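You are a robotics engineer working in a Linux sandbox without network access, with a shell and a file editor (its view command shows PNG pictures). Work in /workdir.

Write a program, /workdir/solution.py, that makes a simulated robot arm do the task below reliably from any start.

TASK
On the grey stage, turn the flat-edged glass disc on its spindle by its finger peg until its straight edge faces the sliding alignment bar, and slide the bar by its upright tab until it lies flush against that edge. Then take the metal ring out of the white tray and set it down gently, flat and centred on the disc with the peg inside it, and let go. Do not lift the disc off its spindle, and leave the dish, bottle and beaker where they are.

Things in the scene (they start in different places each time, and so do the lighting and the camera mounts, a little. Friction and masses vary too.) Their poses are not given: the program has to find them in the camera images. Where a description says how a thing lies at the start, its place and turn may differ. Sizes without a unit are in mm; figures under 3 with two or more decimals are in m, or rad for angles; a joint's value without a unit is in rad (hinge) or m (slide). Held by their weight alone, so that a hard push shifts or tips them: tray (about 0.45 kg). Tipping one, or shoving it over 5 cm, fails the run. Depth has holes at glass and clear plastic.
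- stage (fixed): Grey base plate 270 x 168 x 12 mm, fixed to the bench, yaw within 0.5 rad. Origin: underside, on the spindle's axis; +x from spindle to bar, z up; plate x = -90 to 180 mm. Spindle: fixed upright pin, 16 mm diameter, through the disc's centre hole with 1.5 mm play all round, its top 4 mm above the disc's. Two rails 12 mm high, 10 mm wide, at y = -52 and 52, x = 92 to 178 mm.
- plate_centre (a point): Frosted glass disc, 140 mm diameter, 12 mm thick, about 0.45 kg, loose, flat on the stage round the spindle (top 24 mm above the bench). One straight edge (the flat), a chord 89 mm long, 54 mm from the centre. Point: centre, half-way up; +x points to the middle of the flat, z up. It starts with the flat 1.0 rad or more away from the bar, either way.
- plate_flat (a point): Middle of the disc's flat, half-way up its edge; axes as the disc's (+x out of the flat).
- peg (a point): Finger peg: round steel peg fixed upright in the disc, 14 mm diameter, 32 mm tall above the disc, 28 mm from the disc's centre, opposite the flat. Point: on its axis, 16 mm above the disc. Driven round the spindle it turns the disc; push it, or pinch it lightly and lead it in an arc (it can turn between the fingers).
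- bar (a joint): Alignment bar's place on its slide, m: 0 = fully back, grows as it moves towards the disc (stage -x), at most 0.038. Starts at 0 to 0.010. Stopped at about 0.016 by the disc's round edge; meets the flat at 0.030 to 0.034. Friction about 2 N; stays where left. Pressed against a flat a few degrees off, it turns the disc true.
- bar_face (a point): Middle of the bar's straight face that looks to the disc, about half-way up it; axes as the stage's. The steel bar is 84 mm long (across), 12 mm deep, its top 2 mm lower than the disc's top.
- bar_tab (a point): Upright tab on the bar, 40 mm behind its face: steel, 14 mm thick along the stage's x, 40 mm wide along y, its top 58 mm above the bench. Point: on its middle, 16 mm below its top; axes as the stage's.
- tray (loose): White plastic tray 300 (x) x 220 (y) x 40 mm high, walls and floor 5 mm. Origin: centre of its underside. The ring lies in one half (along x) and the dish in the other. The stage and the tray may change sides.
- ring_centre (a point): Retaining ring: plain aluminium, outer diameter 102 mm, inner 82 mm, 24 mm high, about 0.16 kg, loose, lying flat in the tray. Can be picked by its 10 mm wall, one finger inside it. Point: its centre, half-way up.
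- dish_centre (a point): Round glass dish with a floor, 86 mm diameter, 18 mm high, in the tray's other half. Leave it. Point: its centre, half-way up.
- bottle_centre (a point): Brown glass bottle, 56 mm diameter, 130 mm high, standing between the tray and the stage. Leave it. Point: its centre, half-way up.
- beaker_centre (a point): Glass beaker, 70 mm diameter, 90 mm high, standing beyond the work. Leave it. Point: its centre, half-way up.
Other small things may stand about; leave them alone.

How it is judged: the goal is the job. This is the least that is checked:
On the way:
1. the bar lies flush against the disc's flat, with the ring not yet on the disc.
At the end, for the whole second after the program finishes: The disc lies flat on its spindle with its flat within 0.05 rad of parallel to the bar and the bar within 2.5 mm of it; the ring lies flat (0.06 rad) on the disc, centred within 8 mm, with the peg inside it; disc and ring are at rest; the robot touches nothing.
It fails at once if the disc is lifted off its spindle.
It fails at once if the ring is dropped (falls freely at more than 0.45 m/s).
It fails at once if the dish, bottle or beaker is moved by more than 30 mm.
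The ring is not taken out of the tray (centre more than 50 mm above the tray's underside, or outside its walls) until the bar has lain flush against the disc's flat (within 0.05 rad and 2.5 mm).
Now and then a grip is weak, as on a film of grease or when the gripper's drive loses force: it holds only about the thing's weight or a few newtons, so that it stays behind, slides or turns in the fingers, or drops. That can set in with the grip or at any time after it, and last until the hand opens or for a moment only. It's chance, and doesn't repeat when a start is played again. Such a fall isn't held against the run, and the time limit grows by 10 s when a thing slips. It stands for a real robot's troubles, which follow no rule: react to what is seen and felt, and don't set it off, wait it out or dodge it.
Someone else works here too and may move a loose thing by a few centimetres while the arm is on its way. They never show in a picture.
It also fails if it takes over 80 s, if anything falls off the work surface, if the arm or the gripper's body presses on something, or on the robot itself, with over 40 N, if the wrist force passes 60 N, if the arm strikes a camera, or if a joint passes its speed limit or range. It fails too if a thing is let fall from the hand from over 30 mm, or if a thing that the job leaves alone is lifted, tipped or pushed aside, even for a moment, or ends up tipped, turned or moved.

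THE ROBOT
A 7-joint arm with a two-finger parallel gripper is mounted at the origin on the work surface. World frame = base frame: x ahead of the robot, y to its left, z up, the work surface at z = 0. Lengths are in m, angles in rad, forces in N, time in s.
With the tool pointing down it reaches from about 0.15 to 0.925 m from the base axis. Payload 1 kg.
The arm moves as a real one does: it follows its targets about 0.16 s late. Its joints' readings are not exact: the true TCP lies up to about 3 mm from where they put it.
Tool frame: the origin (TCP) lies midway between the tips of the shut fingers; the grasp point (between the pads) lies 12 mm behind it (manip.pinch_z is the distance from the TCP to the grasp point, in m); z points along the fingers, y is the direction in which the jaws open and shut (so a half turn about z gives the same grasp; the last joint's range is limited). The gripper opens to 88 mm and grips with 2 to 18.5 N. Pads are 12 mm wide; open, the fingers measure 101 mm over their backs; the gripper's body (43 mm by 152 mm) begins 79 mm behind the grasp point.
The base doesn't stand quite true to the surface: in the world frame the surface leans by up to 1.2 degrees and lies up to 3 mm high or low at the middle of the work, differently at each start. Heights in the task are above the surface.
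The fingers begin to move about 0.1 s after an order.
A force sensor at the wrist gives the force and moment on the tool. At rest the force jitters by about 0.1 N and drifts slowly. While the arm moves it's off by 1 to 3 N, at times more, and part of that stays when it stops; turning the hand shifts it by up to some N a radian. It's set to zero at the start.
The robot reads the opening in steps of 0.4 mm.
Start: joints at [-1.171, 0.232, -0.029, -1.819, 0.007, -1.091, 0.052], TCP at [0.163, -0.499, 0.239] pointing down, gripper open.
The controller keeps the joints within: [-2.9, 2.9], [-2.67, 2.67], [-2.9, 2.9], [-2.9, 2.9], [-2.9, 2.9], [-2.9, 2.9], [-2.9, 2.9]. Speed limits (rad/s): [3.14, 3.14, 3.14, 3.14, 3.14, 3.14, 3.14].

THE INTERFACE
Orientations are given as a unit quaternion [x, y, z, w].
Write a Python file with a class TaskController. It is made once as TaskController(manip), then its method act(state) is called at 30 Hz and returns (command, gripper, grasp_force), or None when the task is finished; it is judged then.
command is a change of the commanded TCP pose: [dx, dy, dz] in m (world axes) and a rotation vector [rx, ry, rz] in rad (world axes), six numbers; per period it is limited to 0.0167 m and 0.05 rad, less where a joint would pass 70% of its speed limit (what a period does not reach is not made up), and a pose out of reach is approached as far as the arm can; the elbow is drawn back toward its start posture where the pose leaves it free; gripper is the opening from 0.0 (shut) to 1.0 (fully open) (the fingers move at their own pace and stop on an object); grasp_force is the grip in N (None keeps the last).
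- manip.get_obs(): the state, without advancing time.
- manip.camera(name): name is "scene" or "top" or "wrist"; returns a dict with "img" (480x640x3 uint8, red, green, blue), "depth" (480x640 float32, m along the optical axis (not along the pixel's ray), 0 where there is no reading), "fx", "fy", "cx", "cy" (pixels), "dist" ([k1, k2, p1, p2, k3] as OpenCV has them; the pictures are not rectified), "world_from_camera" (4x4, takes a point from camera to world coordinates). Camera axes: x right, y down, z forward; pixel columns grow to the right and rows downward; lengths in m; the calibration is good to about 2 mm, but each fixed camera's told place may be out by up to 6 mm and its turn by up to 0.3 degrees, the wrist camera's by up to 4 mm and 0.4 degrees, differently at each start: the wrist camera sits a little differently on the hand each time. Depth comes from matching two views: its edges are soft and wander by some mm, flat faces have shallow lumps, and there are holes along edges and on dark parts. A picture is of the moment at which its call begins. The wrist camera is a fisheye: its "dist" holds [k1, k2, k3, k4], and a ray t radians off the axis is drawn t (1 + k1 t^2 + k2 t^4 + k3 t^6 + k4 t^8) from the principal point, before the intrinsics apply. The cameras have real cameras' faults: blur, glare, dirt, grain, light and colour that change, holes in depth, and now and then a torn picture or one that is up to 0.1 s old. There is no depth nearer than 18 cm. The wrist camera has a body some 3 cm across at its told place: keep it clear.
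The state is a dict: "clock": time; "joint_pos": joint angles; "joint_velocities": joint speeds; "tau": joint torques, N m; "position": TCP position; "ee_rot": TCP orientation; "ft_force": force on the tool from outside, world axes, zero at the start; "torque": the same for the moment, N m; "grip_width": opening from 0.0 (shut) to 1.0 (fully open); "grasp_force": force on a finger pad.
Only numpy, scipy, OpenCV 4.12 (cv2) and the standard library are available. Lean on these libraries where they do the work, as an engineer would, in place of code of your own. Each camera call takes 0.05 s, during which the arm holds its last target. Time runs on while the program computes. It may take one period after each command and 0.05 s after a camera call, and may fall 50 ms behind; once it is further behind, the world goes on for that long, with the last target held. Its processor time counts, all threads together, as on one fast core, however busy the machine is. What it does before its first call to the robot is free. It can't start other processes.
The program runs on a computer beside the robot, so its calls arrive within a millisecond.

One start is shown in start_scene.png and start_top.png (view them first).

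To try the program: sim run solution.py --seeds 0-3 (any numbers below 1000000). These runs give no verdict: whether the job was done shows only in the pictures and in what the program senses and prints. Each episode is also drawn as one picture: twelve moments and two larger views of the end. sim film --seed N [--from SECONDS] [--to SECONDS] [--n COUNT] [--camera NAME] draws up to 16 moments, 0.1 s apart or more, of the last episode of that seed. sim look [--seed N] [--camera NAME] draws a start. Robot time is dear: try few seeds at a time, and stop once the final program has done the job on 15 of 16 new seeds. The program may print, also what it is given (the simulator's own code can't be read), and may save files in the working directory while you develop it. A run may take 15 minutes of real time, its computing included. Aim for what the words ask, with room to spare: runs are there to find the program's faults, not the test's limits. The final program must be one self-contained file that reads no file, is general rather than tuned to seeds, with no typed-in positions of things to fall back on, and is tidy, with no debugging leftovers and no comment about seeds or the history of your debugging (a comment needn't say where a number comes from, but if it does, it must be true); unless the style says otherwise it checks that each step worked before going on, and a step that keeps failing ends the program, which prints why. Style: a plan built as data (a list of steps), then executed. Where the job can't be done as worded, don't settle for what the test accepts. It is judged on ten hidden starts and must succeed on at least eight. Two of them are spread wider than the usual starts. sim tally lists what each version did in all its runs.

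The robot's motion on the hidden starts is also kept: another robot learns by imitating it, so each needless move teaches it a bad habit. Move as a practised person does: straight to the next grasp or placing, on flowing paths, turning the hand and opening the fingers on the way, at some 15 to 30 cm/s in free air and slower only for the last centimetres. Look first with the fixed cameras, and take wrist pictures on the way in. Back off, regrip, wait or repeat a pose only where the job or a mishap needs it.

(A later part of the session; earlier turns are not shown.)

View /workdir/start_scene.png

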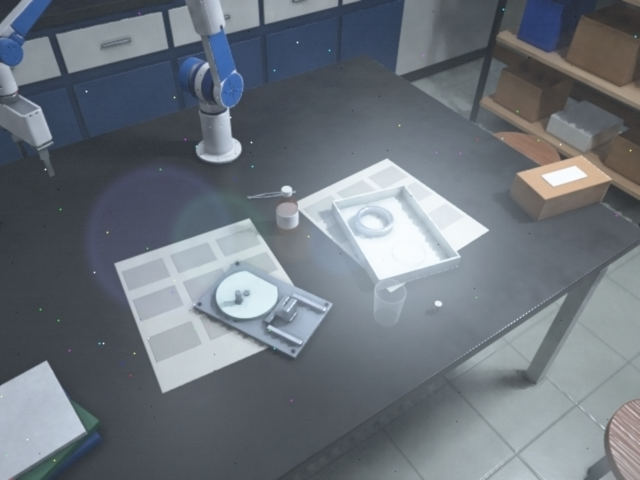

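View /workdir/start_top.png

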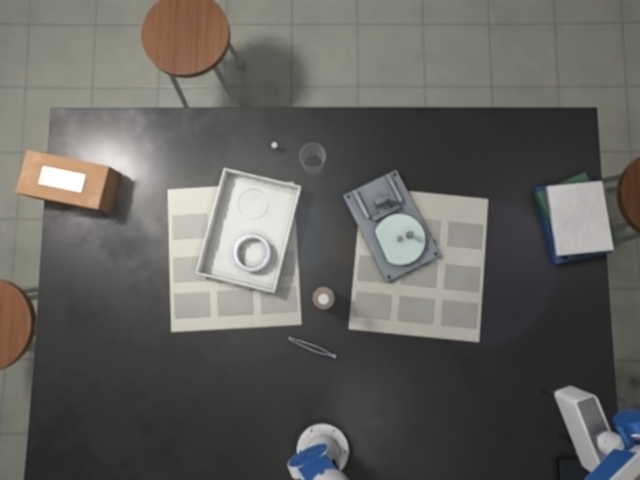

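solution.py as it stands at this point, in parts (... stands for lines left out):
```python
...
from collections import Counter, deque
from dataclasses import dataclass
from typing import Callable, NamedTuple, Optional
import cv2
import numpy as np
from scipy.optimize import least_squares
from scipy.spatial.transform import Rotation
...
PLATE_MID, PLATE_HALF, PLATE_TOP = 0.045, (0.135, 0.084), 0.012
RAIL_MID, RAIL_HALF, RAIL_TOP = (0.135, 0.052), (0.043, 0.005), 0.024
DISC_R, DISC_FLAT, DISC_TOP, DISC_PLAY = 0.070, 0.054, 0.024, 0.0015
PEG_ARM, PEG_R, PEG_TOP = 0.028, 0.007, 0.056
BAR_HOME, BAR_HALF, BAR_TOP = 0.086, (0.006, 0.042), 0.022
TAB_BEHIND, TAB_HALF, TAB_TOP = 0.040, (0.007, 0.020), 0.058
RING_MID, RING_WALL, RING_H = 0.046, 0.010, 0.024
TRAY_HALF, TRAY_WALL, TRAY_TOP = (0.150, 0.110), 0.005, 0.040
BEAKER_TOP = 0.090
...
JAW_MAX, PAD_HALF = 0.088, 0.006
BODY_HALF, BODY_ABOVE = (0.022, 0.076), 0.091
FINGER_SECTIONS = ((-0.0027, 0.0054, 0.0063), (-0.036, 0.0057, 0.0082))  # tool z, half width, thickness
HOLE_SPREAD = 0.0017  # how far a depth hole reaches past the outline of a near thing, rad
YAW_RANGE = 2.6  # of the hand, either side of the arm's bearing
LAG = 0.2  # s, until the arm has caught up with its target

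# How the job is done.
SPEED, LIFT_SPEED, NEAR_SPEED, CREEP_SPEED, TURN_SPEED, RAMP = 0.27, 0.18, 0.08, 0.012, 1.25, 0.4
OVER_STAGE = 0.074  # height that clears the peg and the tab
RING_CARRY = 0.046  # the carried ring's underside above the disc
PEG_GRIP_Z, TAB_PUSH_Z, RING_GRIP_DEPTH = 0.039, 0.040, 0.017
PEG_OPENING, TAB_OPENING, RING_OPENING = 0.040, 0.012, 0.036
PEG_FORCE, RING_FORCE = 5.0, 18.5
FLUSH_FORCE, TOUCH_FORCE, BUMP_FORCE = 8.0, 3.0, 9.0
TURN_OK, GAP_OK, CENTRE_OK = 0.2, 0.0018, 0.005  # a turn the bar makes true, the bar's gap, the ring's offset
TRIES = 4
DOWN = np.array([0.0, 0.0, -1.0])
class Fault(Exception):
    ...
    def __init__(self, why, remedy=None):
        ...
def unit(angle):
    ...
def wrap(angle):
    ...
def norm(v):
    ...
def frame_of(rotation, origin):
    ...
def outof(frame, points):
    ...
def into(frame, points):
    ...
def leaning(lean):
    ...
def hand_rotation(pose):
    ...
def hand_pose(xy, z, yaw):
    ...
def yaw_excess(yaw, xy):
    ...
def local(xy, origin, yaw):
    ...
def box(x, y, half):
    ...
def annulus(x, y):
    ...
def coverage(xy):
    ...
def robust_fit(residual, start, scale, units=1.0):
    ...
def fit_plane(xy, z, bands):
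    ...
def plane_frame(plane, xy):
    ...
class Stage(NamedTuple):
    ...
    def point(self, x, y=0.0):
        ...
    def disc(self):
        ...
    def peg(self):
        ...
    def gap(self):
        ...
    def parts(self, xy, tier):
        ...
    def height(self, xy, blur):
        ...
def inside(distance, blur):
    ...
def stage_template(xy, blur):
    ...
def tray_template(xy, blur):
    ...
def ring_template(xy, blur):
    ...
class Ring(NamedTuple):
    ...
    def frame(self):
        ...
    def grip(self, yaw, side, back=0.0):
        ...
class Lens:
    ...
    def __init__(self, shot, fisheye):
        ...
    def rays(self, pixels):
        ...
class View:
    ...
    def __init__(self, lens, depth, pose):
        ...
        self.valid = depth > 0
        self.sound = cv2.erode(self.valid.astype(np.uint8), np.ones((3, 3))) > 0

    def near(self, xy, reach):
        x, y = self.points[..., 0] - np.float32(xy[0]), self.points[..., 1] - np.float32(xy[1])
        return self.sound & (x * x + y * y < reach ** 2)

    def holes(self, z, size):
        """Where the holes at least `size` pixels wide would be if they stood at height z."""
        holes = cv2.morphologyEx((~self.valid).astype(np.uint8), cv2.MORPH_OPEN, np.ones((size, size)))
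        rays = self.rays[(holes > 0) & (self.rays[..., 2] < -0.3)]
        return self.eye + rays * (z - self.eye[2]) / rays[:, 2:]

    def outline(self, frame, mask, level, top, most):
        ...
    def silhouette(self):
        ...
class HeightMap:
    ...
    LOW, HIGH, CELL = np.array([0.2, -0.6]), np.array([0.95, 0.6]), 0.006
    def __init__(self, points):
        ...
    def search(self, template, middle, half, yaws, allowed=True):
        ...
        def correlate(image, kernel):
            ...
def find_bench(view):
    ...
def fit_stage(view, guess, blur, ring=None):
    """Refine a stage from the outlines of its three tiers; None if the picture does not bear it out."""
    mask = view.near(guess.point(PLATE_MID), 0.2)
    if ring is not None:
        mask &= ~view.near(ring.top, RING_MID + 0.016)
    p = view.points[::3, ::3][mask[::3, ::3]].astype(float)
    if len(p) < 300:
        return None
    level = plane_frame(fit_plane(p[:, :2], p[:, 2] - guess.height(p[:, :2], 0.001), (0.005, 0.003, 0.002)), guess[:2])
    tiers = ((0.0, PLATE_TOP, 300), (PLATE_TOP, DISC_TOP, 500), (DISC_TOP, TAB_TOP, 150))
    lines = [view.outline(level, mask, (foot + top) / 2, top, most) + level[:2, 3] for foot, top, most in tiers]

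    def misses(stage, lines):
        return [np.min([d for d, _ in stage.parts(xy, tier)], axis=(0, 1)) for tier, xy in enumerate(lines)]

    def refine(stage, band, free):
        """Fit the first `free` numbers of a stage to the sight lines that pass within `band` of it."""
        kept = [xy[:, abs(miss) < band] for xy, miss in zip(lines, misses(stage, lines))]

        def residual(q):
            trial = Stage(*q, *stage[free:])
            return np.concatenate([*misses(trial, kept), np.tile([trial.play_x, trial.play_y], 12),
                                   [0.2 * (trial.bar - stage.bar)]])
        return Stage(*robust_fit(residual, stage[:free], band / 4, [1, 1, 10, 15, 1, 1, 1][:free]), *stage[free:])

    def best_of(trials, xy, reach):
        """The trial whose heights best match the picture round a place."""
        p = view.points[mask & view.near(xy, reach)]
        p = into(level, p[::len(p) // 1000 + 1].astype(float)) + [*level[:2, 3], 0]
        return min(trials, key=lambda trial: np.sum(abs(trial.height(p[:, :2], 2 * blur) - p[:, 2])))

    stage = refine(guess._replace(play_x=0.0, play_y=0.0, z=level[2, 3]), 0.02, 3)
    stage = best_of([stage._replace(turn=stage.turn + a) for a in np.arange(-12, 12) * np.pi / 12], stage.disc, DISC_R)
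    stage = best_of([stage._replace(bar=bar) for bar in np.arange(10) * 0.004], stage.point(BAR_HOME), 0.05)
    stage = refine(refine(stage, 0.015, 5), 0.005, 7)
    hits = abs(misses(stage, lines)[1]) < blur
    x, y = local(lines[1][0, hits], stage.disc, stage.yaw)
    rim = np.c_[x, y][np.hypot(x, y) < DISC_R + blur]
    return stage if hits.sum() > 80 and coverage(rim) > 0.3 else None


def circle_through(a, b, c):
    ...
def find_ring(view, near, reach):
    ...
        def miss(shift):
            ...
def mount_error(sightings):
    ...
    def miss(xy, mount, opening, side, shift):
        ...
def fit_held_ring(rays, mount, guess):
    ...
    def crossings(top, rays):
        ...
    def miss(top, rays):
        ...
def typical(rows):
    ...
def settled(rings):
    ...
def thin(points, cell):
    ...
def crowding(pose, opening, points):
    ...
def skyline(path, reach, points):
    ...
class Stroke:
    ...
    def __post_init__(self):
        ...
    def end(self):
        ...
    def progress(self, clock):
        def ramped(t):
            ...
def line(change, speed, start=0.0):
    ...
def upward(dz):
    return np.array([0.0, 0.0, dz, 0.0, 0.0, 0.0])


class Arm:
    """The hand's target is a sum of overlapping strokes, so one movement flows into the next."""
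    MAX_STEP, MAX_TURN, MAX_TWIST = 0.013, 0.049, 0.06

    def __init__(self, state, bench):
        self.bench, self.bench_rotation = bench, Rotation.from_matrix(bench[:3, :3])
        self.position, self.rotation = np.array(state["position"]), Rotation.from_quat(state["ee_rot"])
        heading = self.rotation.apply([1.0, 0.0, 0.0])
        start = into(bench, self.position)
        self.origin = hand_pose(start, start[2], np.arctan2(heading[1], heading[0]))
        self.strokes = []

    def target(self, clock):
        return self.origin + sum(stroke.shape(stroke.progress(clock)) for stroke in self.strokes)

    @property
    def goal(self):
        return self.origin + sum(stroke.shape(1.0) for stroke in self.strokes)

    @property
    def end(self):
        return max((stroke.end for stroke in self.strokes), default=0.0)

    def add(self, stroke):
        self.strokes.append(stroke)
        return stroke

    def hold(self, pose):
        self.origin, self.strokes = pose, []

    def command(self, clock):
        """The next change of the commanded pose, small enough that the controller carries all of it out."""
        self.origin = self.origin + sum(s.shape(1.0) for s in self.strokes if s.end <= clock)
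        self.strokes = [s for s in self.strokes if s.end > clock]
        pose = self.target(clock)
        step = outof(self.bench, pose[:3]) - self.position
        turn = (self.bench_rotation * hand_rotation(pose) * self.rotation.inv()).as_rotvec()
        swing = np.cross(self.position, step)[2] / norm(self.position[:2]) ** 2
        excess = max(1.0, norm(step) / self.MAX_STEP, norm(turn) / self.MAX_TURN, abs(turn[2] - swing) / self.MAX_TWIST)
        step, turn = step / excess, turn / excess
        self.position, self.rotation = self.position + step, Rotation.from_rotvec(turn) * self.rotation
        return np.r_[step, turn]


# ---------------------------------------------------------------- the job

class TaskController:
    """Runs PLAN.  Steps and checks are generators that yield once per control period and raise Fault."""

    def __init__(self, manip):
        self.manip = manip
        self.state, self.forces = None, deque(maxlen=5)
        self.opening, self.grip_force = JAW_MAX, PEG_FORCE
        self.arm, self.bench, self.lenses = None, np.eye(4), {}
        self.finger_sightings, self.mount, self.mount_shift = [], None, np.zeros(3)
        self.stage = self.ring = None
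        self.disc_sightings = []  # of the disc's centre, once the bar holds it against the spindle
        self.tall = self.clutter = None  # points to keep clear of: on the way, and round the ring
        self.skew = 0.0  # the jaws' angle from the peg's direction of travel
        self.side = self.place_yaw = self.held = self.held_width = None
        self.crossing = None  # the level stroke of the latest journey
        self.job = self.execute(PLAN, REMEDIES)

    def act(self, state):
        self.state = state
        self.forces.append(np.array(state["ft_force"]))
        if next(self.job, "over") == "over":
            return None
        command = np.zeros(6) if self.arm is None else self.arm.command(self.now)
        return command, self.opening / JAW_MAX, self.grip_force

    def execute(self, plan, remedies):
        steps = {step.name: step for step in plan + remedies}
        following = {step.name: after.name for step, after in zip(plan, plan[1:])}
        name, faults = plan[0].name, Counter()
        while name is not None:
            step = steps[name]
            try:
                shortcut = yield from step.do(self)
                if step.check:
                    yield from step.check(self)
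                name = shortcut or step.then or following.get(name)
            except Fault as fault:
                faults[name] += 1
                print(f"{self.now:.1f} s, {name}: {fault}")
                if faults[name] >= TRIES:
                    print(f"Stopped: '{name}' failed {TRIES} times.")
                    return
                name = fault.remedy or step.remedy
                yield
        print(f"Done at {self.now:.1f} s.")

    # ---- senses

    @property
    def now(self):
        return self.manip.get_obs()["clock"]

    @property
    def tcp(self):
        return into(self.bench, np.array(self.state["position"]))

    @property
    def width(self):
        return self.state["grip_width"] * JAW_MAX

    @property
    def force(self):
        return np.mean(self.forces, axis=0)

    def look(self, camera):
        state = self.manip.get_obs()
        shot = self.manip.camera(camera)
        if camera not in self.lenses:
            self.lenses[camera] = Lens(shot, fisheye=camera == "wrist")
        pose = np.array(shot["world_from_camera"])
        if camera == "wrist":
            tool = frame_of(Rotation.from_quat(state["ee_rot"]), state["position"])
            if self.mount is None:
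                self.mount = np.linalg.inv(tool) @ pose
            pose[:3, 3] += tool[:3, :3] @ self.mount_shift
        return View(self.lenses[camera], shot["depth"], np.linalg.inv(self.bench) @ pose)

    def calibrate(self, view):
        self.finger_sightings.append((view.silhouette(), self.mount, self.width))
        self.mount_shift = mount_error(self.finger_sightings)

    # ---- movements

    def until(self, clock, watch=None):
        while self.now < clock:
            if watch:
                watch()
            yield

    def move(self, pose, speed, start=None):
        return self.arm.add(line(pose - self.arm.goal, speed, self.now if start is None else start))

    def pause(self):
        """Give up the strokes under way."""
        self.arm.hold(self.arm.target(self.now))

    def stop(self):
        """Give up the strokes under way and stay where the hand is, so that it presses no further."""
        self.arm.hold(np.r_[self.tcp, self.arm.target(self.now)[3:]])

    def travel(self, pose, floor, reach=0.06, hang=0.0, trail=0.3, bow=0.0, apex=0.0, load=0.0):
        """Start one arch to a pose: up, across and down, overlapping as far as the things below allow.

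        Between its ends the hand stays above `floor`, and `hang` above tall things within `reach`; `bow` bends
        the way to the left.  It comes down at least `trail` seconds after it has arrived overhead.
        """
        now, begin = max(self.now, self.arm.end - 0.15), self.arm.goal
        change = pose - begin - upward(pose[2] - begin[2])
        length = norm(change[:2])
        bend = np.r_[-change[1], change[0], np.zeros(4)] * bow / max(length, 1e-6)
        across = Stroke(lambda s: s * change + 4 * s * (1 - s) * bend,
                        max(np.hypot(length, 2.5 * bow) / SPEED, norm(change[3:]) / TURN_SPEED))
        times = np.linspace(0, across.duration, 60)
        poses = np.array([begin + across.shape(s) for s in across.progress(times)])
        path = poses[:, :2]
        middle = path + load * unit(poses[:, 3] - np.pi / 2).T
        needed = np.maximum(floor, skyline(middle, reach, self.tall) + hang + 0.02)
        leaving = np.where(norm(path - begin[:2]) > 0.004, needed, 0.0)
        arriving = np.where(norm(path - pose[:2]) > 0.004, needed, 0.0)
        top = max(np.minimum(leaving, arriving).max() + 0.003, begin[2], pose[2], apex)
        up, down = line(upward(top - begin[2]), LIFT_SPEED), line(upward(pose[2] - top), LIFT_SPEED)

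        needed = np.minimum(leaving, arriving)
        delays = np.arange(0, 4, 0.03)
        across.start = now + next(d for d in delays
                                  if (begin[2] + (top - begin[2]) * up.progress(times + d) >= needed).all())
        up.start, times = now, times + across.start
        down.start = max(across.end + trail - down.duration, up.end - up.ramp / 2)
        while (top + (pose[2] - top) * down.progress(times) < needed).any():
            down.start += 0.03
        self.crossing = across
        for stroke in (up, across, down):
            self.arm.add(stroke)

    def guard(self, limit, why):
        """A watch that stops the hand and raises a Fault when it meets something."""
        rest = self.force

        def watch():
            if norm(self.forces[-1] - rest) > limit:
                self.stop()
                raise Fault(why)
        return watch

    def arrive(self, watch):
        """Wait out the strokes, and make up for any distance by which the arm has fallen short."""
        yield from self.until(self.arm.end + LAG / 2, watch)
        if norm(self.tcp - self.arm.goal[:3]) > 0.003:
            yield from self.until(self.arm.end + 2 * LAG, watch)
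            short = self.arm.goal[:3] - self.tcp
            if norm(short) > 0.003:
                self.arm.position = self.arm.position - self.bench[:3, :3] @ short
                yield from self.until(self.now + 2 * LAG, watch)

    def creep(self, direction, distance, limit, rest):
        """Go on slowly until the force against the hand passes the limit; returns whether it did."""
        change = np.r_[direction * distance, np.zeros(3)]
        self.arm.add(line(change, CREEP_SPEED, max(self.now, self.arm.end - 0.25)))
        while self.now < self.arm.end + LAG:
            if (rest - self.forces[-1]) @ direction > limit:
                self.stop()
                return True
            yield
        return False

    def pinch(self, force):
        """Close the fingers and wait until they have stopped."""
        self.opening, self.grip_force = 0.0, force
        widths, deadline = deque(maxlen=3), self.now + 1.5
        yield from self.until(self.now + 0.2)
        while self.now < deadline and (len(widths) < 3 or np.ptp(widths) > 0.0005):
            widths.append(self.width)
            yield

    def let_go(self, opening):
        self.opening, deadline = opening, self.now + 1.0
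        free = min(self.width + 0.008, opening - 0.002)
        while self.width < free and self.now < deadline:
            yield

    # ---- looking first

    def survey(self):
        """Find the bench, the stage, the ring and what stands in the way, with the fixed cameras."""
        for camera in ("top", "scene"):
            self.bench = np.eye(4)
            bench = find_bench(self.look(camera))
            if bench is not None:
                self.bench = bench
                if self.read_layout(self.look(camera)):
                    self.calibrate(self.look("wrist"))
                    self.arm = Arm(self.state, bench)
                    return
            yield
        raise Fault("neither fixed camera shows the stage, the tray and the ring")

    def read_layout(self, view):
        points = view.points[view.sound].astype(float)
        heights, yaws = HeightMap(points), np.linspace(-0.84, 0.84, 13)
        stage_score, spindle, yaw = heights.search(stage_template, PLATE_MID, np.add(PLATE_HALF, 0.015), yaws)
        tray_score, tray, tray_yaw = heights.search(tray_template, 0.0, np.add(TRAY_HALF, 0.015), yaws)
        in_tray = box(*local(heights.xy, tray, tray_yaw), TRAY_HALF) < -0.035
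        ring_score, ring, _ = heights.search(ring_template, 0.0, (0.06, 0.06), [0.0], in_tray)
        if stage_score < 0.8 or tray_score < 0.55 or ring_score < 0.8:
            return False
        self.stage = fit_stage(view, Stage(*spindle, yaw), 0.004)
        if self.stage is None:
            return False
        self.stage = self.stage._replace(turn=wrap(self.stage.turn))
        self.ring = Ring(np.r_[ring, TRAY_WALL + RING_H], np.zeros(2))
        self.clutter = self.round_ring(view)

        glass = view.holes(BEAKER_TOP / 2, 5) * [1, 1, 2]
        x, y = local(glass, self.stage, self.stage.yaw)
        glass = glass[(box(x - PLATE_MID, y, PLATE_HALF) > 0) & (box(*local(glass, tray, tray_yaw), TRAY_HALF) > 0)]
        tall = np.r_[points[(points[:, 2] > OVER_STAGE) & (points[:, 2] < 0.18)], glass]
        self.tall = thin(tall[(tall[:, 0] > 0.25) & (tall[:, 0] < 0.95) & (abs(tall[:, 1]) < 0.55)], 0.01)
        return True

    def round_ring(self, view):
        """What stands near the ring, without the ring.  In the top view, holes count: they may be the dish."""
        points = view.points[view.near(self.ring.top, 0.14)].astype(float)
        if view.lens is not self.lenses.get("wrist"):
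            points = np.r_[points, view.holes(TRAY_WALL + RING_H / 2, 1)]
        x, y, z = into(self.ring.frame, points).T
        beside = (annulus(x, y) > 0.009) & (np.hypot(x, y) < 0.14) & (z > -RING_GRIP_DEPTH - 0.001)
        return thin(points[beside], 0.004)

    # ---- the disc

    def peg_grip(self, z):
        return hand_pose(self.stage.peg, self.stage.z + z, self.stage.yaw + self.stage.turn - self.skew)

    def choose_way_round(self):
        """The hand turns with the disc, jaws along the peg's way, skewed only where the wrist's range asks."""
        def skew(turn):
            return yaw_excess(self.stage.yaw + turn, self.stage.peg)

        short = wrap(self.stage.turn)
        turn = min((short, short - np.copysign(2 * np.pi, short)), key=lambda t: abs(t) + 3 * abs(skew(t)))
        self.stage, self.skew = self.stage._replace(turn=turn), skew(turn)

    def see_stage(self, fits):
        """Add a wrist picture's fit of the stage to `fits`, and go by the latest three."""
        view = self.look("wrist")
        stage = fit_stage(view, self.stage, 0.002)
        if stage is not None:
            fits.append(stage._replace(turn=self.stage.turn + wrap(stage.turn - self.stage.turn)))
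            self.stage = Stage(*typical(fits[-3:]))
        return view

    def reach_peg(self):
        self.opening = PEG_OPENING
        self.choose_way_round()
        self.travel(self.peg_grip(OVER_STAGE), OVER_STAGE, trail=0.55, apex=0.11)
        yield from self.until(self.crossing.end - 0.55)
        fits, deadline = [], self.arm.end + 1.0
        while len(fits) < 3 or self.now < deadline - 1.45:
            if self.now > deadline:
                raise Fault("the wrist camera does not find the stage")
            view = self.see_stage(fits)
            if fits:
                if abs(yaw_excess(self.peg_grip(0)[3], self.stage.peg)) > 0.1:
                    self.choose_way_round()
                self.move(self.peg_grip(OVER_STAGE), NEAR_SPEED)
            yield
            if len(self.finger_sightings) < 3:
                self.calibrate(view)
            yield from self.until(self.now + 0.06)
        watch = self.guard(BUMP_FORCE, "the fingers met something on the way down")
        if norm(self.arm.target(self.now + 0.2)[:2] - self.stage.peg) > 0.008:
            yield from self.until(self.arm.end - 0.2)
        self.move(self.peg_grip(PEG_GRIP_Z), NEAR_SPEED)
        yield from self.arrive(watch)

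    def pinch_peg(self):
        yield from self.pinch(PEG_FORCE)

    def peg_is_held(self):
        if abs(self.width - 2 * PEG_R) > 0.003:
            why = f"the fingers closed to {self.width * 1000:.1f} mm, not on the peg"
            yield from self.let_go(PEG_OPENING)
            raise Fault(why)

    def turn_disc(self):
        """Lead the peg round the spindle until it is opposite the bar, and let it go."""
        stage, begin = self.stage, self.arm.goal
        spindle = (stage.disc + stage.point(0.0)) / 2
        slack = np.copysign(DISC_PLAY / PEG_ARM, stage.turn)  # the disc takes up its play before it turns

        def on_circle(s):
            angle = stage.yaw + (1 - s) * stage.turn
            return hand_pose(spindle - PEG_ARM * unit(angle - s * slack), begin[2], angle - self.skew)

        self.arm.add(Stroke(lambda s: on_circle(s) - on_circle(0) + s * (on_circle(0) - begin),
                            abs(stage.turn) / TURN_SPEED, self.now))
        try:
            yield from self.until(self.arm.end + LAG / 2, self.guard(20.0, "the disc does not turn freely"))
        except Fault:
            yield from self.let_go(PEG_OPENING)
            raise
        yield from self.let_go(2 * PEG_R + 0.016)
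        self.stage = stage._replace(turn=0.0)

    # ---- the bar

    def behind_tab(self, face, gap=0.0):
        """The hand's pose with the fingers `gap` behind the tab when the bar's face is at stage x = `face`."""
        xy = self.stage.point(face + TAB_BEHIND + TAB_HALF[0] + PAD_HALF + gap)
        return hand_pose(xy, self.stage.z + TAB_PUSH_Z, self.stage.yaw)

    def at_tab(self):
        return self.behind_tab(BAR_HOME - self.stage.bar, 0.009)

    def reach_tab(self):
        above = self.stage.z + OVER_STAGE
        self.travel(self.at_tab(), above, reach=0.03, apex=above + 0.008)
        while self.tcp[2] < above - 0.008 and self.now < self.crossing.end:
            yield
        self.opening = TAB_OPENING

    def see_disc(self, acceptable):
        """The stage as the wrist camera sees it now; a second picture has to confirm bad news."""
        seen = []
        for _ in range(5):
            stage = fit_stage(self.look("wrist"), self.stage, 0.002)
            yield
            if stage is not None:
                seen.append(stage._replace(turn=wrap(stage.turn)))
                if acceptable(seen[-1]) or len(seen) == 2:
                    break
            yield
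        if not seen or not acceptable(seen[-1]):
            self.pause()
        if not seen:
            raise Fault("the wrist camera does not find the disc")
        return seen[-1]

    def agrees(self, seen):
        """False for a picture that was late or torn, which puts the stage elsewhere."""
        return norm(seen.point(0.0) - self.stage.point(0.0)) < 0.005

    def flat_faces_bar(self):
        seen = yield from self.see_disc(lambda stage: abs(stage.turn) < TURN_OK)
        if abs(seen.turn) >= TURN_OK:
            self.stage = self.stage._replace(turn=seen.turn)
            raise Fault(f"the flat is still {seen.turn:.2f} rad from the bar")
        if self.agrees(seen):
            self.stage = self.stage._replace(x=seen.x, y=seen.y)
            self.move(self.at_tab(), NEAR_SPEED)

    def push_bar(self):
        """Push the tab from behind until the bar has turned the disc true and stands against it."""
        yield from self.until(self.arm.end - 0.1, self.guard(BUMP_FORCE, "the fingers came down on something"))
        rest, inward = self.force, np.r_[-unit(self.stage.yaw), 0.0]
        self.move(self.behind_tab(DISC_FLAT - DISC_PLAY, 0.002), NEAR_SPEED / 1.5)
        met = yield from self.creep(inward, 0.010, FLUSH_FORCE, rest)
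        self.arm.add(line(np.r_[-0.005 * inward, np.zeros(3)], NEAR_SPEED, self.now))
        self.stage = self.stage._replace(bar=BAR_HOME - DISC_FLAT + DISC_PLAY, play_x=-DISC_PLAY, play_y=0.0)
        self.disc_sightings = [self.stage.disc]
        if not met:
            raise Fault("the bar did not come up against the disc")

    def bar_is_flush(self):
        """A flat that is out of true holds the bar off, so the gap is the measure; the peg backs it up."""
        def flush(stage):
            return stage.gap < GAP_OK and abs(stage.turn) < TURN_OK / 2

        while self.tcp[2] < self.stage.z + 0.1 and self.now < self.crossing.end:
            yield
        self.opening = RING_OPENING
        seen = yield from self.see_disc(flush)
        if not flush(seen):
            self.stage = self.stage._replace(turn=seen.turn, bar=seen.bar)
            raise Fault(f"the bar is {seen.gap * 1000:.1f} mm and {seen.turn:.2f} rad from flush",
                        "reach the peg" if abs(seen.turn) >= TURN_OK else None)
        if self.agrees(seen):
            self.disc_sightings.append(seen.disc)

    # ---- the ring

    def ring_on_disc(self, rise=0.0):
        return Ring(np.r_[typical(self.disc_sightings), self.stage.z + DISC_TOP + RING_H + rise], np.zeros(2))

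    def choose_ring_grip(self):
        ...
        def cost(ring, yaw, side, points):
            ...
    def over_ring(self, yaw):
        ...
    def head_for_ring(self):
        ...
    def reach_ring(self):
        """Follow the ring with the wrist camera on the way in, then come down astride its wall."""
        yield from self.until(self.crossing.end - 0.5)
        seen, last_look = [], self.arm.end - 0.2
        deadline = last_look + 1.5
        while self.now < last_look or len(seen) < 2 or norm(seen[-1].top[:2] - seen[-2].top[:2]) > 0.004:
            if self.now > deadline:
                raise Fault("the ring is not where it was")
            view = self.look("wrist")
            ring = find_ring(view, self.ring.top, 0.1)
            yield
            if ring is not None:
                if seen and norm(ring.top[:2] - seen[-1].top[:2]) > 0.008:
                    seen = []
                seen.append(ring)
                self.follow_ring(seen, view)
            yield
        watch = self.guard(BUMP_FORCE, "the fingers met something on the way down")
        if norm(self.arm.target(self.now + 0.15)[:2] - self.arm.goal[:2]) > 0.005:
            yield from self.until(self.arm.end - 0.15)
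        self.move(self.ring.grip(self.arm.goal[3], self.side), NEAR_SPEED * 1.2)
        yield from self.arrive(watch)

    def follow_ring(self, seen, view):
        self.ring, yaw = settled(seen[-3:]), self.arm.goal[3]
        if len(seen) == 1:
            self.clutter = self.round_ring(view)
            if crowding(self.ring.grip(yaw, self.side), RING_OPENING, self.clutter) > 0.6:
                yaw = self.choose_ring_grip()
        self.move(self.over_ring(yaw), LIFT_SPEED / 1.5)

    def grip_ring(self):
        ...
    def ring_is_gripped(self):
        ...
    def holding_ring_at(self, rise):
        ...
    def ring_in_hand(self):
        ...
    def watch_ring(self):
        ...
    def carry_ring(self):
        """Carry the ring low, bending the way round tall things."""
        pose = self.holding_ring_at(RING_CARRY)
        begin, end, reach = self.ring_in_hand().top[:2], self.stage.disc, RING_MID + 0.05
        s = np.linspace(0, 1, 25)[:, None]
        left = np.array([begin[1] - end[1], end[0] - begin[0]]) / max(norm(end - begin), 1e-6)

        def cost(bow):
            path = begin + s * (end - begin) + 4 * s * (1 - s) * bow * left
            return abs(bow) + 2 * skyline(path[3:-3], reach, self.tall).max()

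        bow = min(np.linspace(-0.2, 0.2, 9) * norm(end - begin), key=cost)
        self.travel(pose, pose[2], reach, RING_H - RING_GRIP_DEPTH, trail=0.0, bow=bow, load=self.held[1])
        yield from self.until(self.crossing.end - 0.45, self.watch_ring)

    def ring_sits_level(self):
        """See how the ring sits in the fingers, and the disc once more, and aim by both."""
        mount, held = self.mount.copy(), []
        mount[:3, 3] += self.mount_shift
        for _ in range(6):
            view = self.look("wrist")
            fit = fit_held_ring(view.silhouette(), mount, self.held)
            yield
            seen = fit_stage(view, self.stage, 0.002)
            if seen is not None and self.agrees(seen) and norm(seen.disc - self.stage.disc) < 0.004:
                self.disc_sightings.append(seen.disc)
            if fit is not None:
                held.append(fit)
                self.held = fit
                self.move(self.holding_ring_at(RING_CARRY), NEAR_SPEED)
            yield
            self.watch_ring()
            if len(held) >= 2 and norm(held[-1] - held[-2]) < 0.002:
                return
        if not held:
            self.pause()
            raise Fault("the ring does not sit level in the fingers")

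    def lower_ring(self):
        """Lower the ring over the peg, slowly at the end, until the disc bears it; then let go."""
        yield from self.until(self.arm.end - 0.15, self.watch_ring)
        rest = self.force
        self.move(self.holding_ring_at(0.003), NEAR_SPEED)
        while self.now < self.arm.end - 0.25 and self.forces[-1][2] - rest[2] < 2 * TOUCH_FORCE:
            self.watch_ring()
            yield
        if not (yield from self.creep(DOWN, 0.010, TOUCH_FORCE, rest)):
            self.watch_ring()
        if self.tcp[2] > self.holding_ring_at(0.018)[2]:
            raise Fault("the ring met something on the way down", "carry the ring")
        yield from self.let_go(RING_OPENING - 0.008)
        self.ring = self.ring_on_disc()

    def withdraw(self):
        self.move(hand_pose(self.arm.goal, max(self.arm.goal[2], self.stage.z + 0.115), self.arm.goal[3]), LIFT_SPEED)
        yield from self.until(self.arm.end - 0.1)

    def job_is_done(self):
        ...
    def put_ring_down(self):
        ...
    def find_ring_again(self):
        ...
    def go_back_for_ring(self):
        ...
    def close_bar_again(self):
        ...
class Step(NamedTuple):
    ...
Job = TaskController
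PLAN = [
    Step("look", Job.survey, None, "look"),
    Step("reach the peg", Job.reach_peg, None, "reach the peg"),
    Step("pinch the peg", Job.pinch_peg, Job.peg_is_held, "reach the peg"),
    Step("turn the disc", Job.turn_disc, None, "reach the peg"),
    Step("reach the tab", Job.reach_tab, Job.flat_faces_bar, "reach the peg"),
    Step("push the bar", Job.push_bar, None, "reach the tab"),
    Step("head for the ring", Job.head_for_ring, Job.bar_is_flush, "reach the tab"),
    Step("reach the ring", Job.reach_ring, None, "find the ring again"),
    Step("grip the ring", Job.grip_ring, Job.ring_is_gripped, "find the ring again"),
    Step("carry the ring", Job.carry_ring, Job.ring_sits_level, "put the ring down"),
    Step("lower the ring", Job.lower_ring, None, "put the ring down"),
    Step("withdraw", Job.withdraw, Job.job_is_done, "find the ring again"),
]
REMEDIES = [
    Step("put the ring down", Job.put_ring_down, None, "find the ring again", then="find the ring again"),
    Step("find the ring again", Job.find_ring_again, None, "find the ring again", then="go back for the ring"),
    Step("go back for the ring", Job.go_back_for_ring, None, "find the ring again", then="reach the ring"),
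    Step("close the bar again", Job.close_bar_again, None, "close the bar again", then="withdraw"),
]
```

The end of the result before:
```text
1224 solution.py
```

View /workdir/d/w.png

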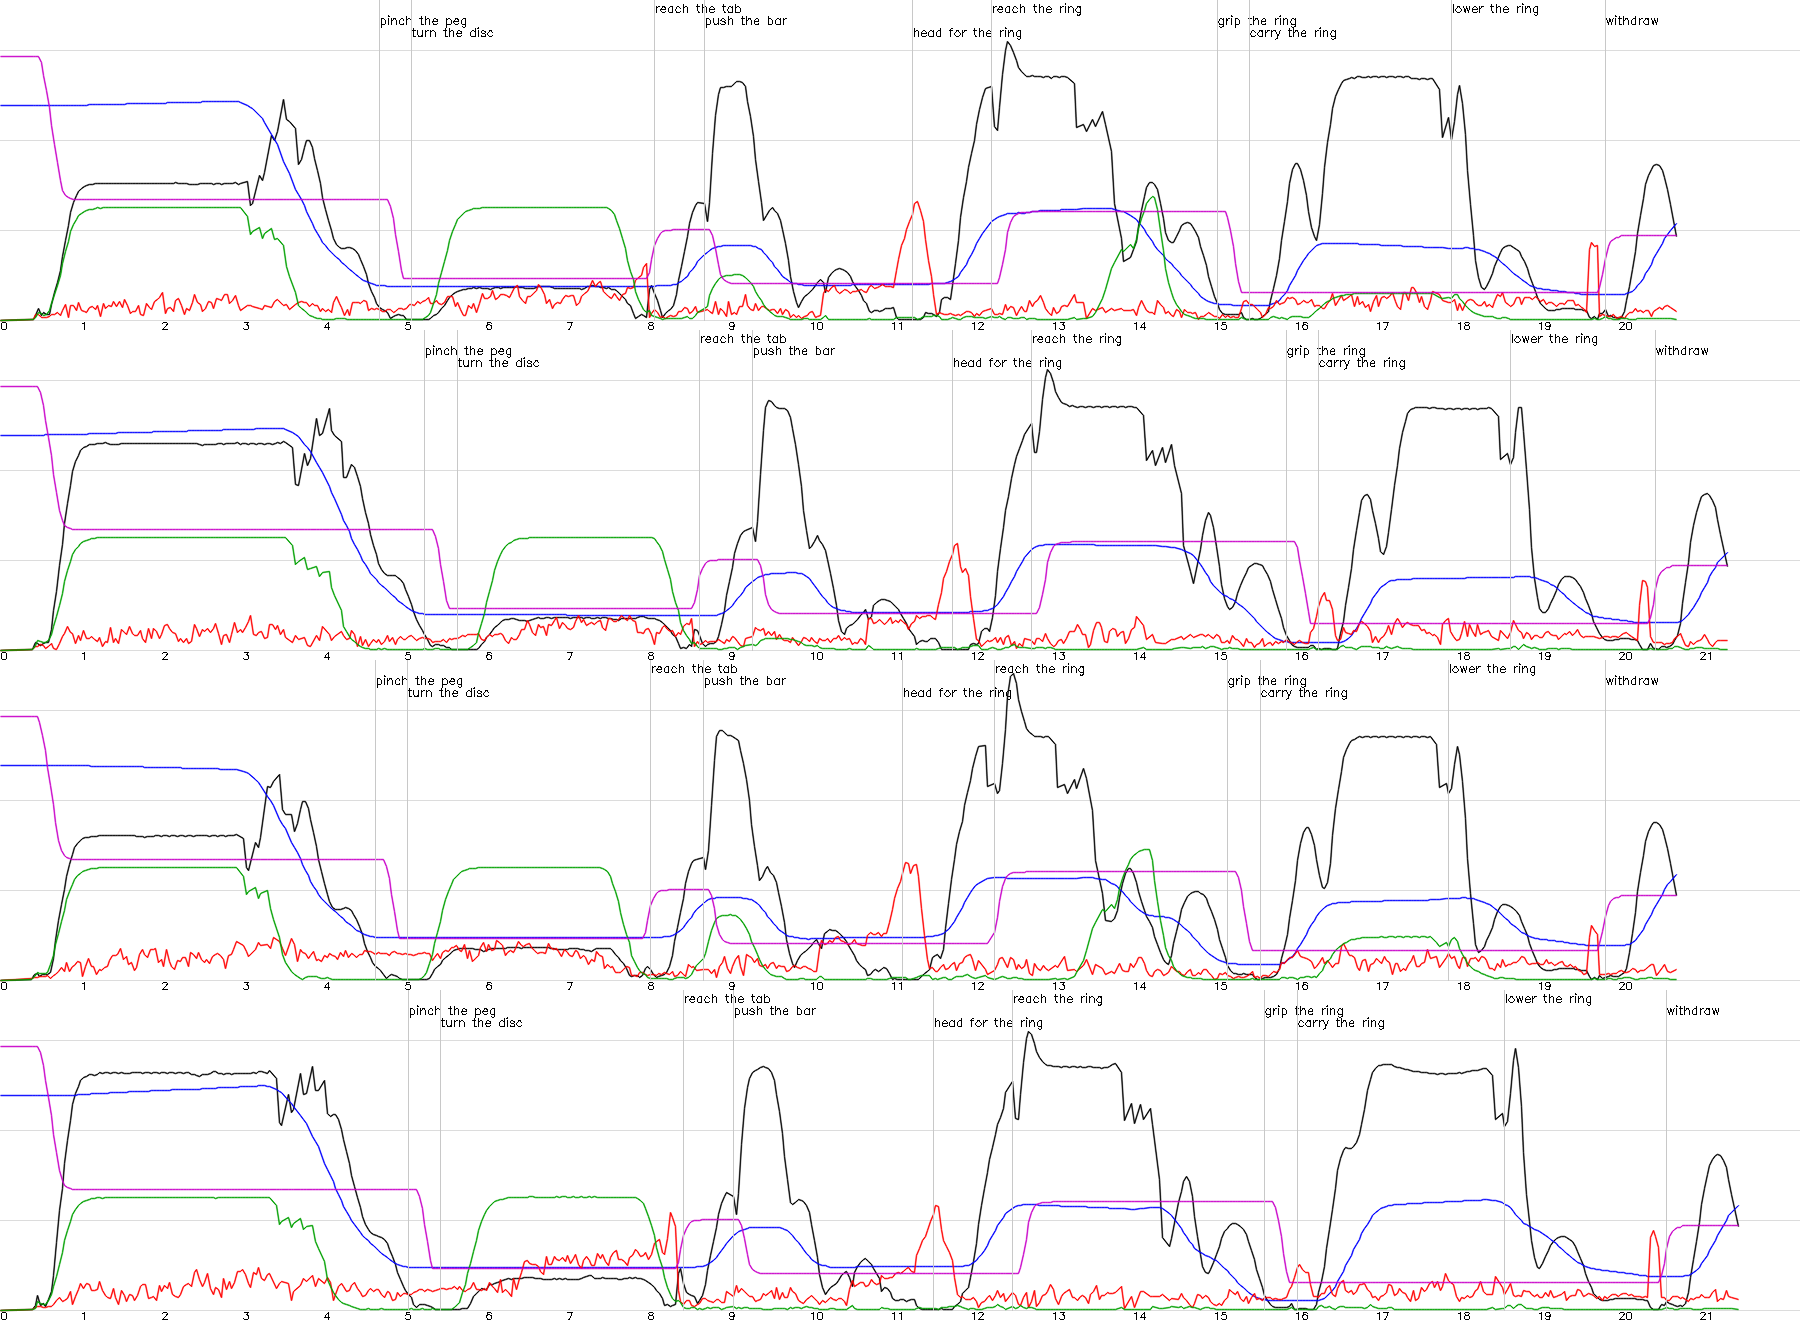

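```bash
cd /workdir; grep -c '^$' solution.py; grep -n '^def \|^class \|    def ' solution.py | awk '{print $2,$3}' | sort | uniq -d; cat > t6.py <<'E'
from solution import *
import pickle,glob,sys
np.set_printoptions(suppress=True,linewidth=200,precision=2)
ims=[]
for dn in ('d/r_457_-218','d/r_522_-279'):
    P=[pickle.load(open(f,'rb')) for f in sorted(glob.glob(dn+'/p*'))]; B=pickle.load(open(dn+'/log.pkl','rb'))['bench']
    c=TaskController(None); c.bench=B
    n,_,st,sh,_=P[1]; c.lenses['top']=Lens(sh,False); v=View(c.lenses['top'],sh['depth'],np.linalg.inv(B)@sh['world_from_camera']); c.read_layout(v)
    def show():
        im=np.full((600,600,3),255,np.uint8)
        for p in c.clutter:
            q=(p[:2]-c.ring.top[:2])*2000; cv2.circle(im,(int(300-q[1]),int(300-q[0])),3,(0,0,int(min(255,max(0,p[2]-c.ring.top[2]+.02)*8000))),-1)
        cv2.circle(im,(300,300),102,(0,160,0)); ims.append(im)
        for s in(1,-1): print(s,np.array([crowding(c.ring.grip(y,s),RING_OPENING,c.clutter) for y in np.arange(-6,7)*np.pi/12]))
    show()
    n,_,st,sh,_=[p for p in P if p[1]=='reach the ring'][0]; c.lenses['wrist']=Lens(sh,True); v=View(c.lenses['wrist'],sh['depth'],np.linalg.inv(B)@sh['world_from_camera'])
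    c.ring=settled([find_ring(v,c.ring.top,.1)]); c.clutter=c.round_ring(v); show()
cv2.imwrite('d/w.png',np.hstack(ims))
E
python3 t6.py
```

View /workdir/d/w.png

```text
223
def __init__(self,
def end(self):
1 [0.67 0.78 0.63 0.13 0.   0.   0.   0.   0.   0.   0.   0.   0.  ]
-1 [0.   0.   0.   0.   0.   0.16 0.08 0.19 0.   0.   0.   0.36 0.67]
1 [0.31 0.31 0.64 1.39 1.31 1.38 1.4  1.33 1.24 0.99 1.17 0.06 0.  ]
-1 [0.   0.   0.42 0.98 1.28 1.28 1.24 1.31 1.28 0.73 0.23 0.28 0.31]
1 [0.49 0.11 0.   0.   0.   0.   0.   0.   0.   0.   0.   0.   0.  ]
-1 [0.   0.   0.   0.   0.   0.   0.   0.   0.   0.27 1.17 0.53 0.49]
1 [0.69 0.26 0.64 1.37 1.41 1.42 1.36 1.3  1.2  1.4  0.63 1.11 0.01]
-1 [0.01 0.33 0.86 1.43 1.39 1.39 1.42 1.39 1.31 1.4  1.28 0.73 0.69]
```

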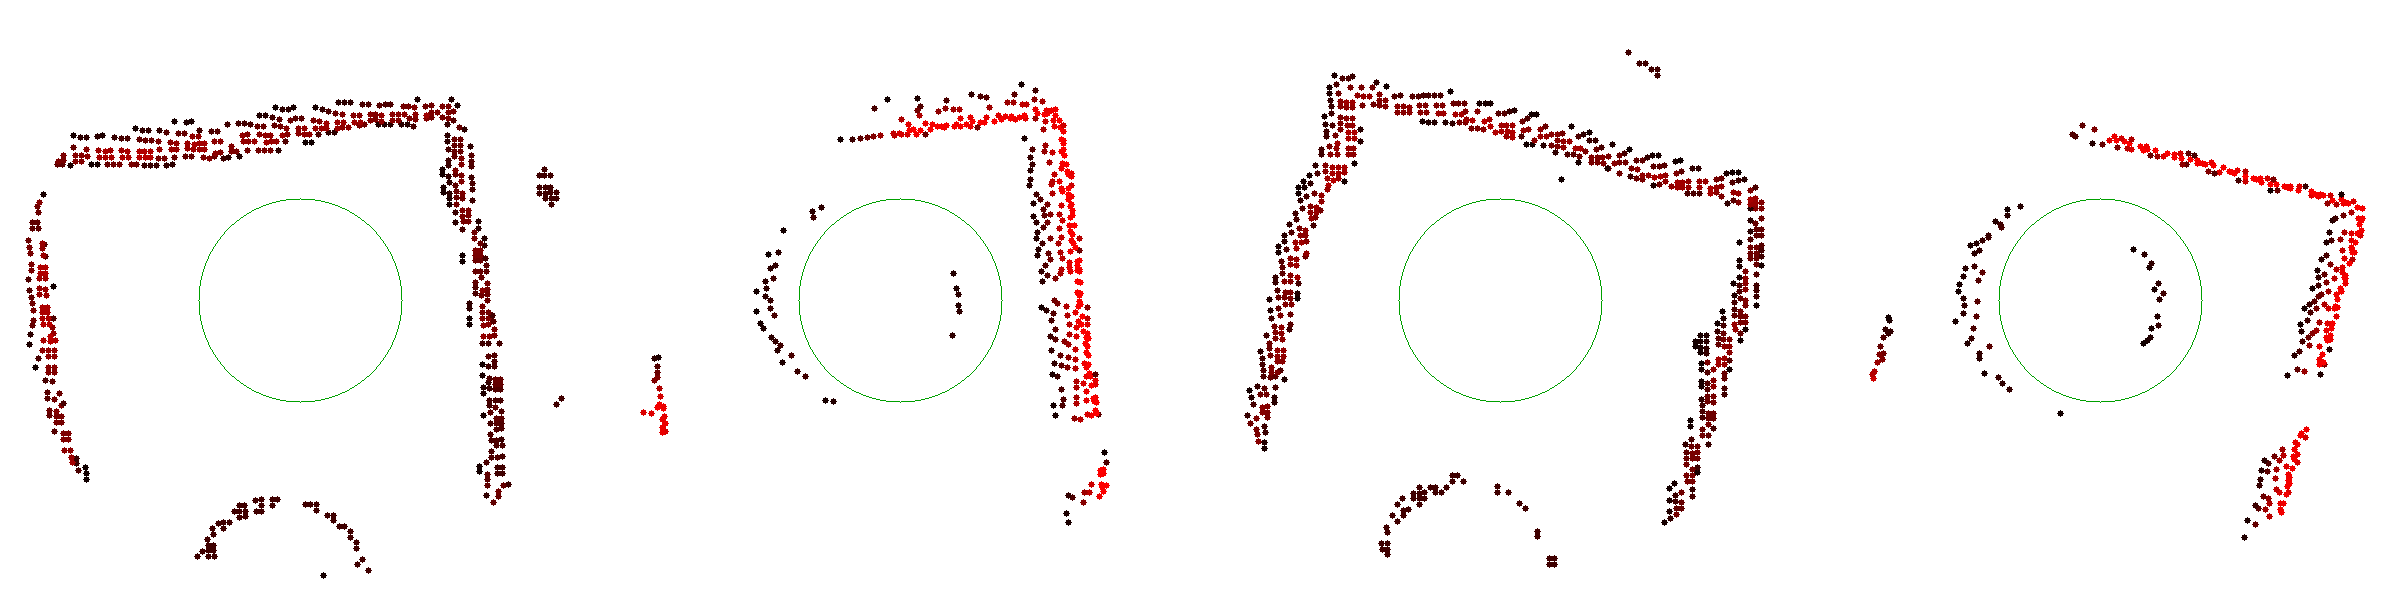

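```bash
cd /workdir; python3 - <<'E'
s=open('/workdir/solution.py').read()
def rep(a,b):
    global s
    assert s.count(a)==1,a
    s=s.replace(a,b)
rep('''    def holes(self, z, size):''','''    def facing(self):
        """Where the surface faces the camera; elsewhere soft edges leave points hanging in the air."""
        depth = self.depth[::self.lens.step, ::self.lens.step]
        return np.hypot(*np.gradient(depth)) < 1.5 * depth * self.lens.step / self.lens.matrix[0, 0]

    def holes(self, z, size):''')
a=s.index("    def round_ring(self, view):"); b=s.index("    # ---- the disc")
s=s[:a]+'''    def beside_ring(self, points):
        x, y, z = into(self.ring.frame, points).T
        return points[(annulus(x, y) > 0.009) & (z > -RING_GRIP_DEPTH - 0.001)]

    def round_ring(self, view):
        """What stands near the ring, without the ring."""
        points = view.points[view.near(self.ring.top, 0.14) & view.facing()].astype(float)
        return thin(self.beside_ring(np.r_[points, self.dish]), 0.004)

'''+s[b:]
rep('''        self.clutter = self.round_ring(view)

        glass =''','''        holes = view.holes(TRAY_WALL + RING_H / 2, 1)
        self.dish = self.beside_ring(holes[box(*local(holes, tray, tray_yaw), TRAY_HALF) < -0.015])
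        self.clutter = self.round_ring(view)

        glass =''')
rep("self.tall = self.clutter = None  # points to keep clear of: on the way, and round the ring","self.tall = self.dish = self.clutter = None  # points to keep clear of: on the way, and round the ring")
rep("RING_OPENING, self.clutter) > 0.6:","RING_OPENING, self.clutter) > 0.75:")
rep("[0.2 * (trial.bar - stage.bar)]])","[0.2 * (trial.bar - stage.bar), 0.01 * (trial.turn - stage.turn)]])")
rep('''        """The trial whose heights best match the picture round a place."""''','''        """The trial whose heights best match the picture round a place; the first, unless one is clearly better."""''')
rep('''        return min(trials, key=lambda trial: np.sum(abs(trial.height(p[:, :2], 2 * blur) - p[:, 2])))
''','''        misfits = np.array([np.sum(abs(trial.height(p[:, :2], 2 * blur) - p[:, 2])) for trial in trials])
        misfits[0] *= 0.9
        return trials[misfits.argmin()]
''')
rep("for a in np.arange(-12, 12) * np.pi / 12], stage.disc","for a in np.arange(24) * np.pi / 12], stage.disc")
rep("for bar in np.arange(10) * 0.004], stage.point(BAR_HOME), 0.05)","for bar in [stage.bar, *np.arange(10) * 0.004]],\n                    stage.point(BAR_HOME), 0.05)")
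a=s.index("    def bar_is_flush(self):"); b=s.index("    # ---- the ring")
s=s[:a]+'''    def bar_is_flush(self):
        """The bar hides the flat, but one that is out of true holds the bar off: the gap is the measure."""
        while self.tcp[2] < self.stage.z + 0.07 and self.now < self.crossing.end:
            yield
        self.opening = RING_OPENING
        while self.tcp[2] < self.stage.z + 0.1 and self.now < self.crossing.end:
            yield
        seen = yield from self.see_disc(lambda stage: stage.gap < GAP_OK)
        if seen.gap >= GAP_OK:
            self.stage = self.stage._replace(turn=seen.turn, bar=seen.bar)
            raise Fault(f"the bar stands {seen.gap * 1000:.1f} mm short of flush",
                        "reach the peg" if abs(seen.turn) >= TURN_OK / 2 else None)
        if self.agrees(seen):
            self.disc_sightings.append(seen.disc)

'''+s[b:]
rep("NEAR_SPEED, CREEP_SPEED, TURN_SPEED, RAMP = 0.27, 0.18, 0.08, 0.012, 1.25, 0.4","NEAR_SPEED, CREEP_SPEED, TURN_SPEED, RAMP = 0.26, 0.18, 0.08, 0.012, 1.35, 0.4\nLOOK_PAUSE = 0.09  # s between pictures, in which the arm catches up with its path")
rep("yield from self.until(self.now + 0.06)","yield from self.until(self.now + LOOK_PAUSE)")
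rep('''        yield from self.until(self.crossing.end - 0.5)
        seen, last_look = [], self.arm.end - 0.2''','''        yield from self.until(self.crossing.end - 0.45)
        seen, last_look = [], self.arm.end - 0.3''')
rep('''                self.follow_ring(seen, view)
            yield
''','''                self.follow_ring(seen, view)
            yield from self.until(min(self.now + LOOK_PAUSE, max(last_look, self.now + 0.01)))
''')
rep('''                self.move(self.holding_ring_at(RING_CARRY), NEAR_SPEED)
            yield
            self.watch_ring()
            if len(held) >= 2 and norm(held[-1] - held[-2]) < 0.002:
                return
''','''                self.move(self.holding_ring_at(RING_CARRY), NEAR_SPEED)
            if len(held) >= 2 and norm(held[-1] - held[-2]) < 0.002:
                return
            yield from self.until(self.now + LOOK_PAUSE, self.watch_ring)
''')
rep("self.until(self.crossing.end - 0.45, self.watch_ring)","self.until(self.crossing.end - 0.55, self.watch_ring)")
rep("self.until(self.arm.end - 0.15, self.watch_ring)","self.until(self.arm.end - 0.2, self.watch_ring)")
rep("self.holding_ring_at(0.003), NEAR_SPEED","self.holding_ring_at(0.002), NEAR_SPEED")
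rep('''        yield from self.until(self.arm.end - 0.1)

    def job''','''        yield from self.until(self.arm.end + LAG / 2)

    def job''')
rep('''        if norm(self.tcp - self.arm.goal[:3]) > 0.003:
''','''        if norm(self.tcp - self.arm.goal[:3]) > 0.005:
''')
open('/workdir/solution.py','w').write(s)
E
python3 t6.py;  cat solution.py devtail.py | sed 's/^VERB=True/VERB=False/' > dev.py; sim run dev.py --seeds 6-13 | grep -v ' > '
```

```text
1 [0.51 0.84 0.67 0.   0.   0.   0.   0.   0.   0.   0.   0.   0.  ]
-1 [0.   0.   0.   0.   0.   0.   0.1  0.19 0.   0.   0.   0.36 0.51]
1 [0.11 0.   0.   0.   0.   0.   0.   0.   0.   0.   0.   0.   0.  ]
-1 [0.   0.   0.   0.   0.   0.   0.   0.   0.   0.   0.   0.21 0.11]
1 [0.49 0.27 0.   0.   0.   0.   0.   0.   0.   0.   0.   0.   0.  ]
-1 [0.   0.   0.   0.   0.   0.   0.   0.   0.   0.27 1.17 0.53 0.49]
1 [0.43 0.   0.   0.   0.   0.   0.   0.   0.   0.   0.   0.   0.  ]
-1 [0.   0.   0.   0.   0.   0.   0.   0.   0.   0.16 0.5  0.52 0.43]
seed 6: ran (19.04 s, 0.24 s of it while the program computed)
  peaks (forces smoothed over 0.04 s; joint_speed as a share of its limit): {'wrist_N': 11.66, 'joint_speed': 0.37}
  printed:
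    The ring lies 0.7 mm off centre; the bar's gap is -0.7 mm.
    Done at 17.7 s.
    /workdir/d/r_508_-107
seed 7: ran (21.58 s, 0.22 s of it while the program computed)
  peaks (forces smoothed over 0.04 s; joint_speed as a share of its limit): {'wrist_N': 11.53, 'joint_speed': 0.39}
  printed:
    The ring lies 1.1 mm off centre; the bar's gap is -0.7 mm.
    Done at 20.3 s.
    /workdir/d/r_438_196
seed 8: ran (20.94 s, 0.21 s of it while the program computed)
  peaks (forces smoothed over 0.04 s; joint_speed as a share of its limit): {'wrist_N': 10.85, 'joint_speed': 0.37}
  printed:
    The ring lies 1.3 mm off centre; the bar's gap is -0.8 mm.
    Done at 19.6 s.
    /workdir/d/r_475_-134
seed 9: ran (20.22 s, 0.18 s of it while the program computed)
  peaks (forces smoothed over 0.04 s; joint_speed as a share of its limit): {'wrist_N': 11.94, 'joint_speed': 0.38}
  printed:
    The ring lies 2.3 mm off centre; the bar's gap is -1.0 mm.
    Done at 18.9 s.
    /workdir/d/r_431_140
seed 10: ran (21.55 s, 0.18 s of it while the program computed)
  peaks (forces smoothed over 0.04 s; joint_speed as a share of its limit): {'wrist_N': 13.69, 'joint_speed': 0.57}
  printed:
    The ring lies 1.0 mm off centre; the bar's gap is -0.6 mm.
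    Done at 20.2 s.
    /workdir/d/r_443_-314
seed 11: ran (21.01 s, 0.21 s of it while the program computed)
  peaks (forces smoothed over 0.04 s; joint_speed as a share of its limit): {'wrist_N': 12.46, 'joint_speed': 0.57}
  printed:
    The ring lies 1.3 mm off centre; the bar's gap is -0.4 mm.
    Done at 19.7 s.
    /workdir/d/r_397_-250
seed 12: ran (20.88 s, 0.22 s of it while the program computed)
  peaks (forces smoothed over 0.04 s; joint_speed as a share of its limit): {'wrist_N': 11.5, 'joint_speed': 0.38}
  printed:
    The ring lies 2.0 mm off centre; the bar's gap is -1.1 mm.
    Done at 19.6 s.
    /workdir/d/r_577_80
seed 13: ran (24.77 s, 0.21 s of it while the program computed)
  peaks (forces smoothed over 0.04 s; joint_speed as a share of its limit): {'wrist_N': 11.37, 'joint_speed': 0.38}
  printed:
    15.0 s, carry the ring: the ring slipped out of the fingers
    The ring lies 2.4 mm off centre; the bar's gap is -0.5 mm.
    Done at 23.5 s.
    /workdir/d/r_389_290
seed 6 drawn, picture: /workdir/pics/film_26_6.png
seed 7 drawn, picture: /workdir/pics/film_26_7.png
seed 8 drawn, picture: /workdir/pics/film_26_8.png
seed 9 drawn, picture: /workdir/pics/film_26_9.png
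seed 10 drawn, picture: /workdir/pics/film_26_10.png
seed 11 drawn, picture: /workdir/pics/film_26_11.png
seed 12 drawn, picture: /workdir/pics/film_26_12.png
seed 13 drawn, picture: /workdir/pics/film_26_13.png
8 run
```

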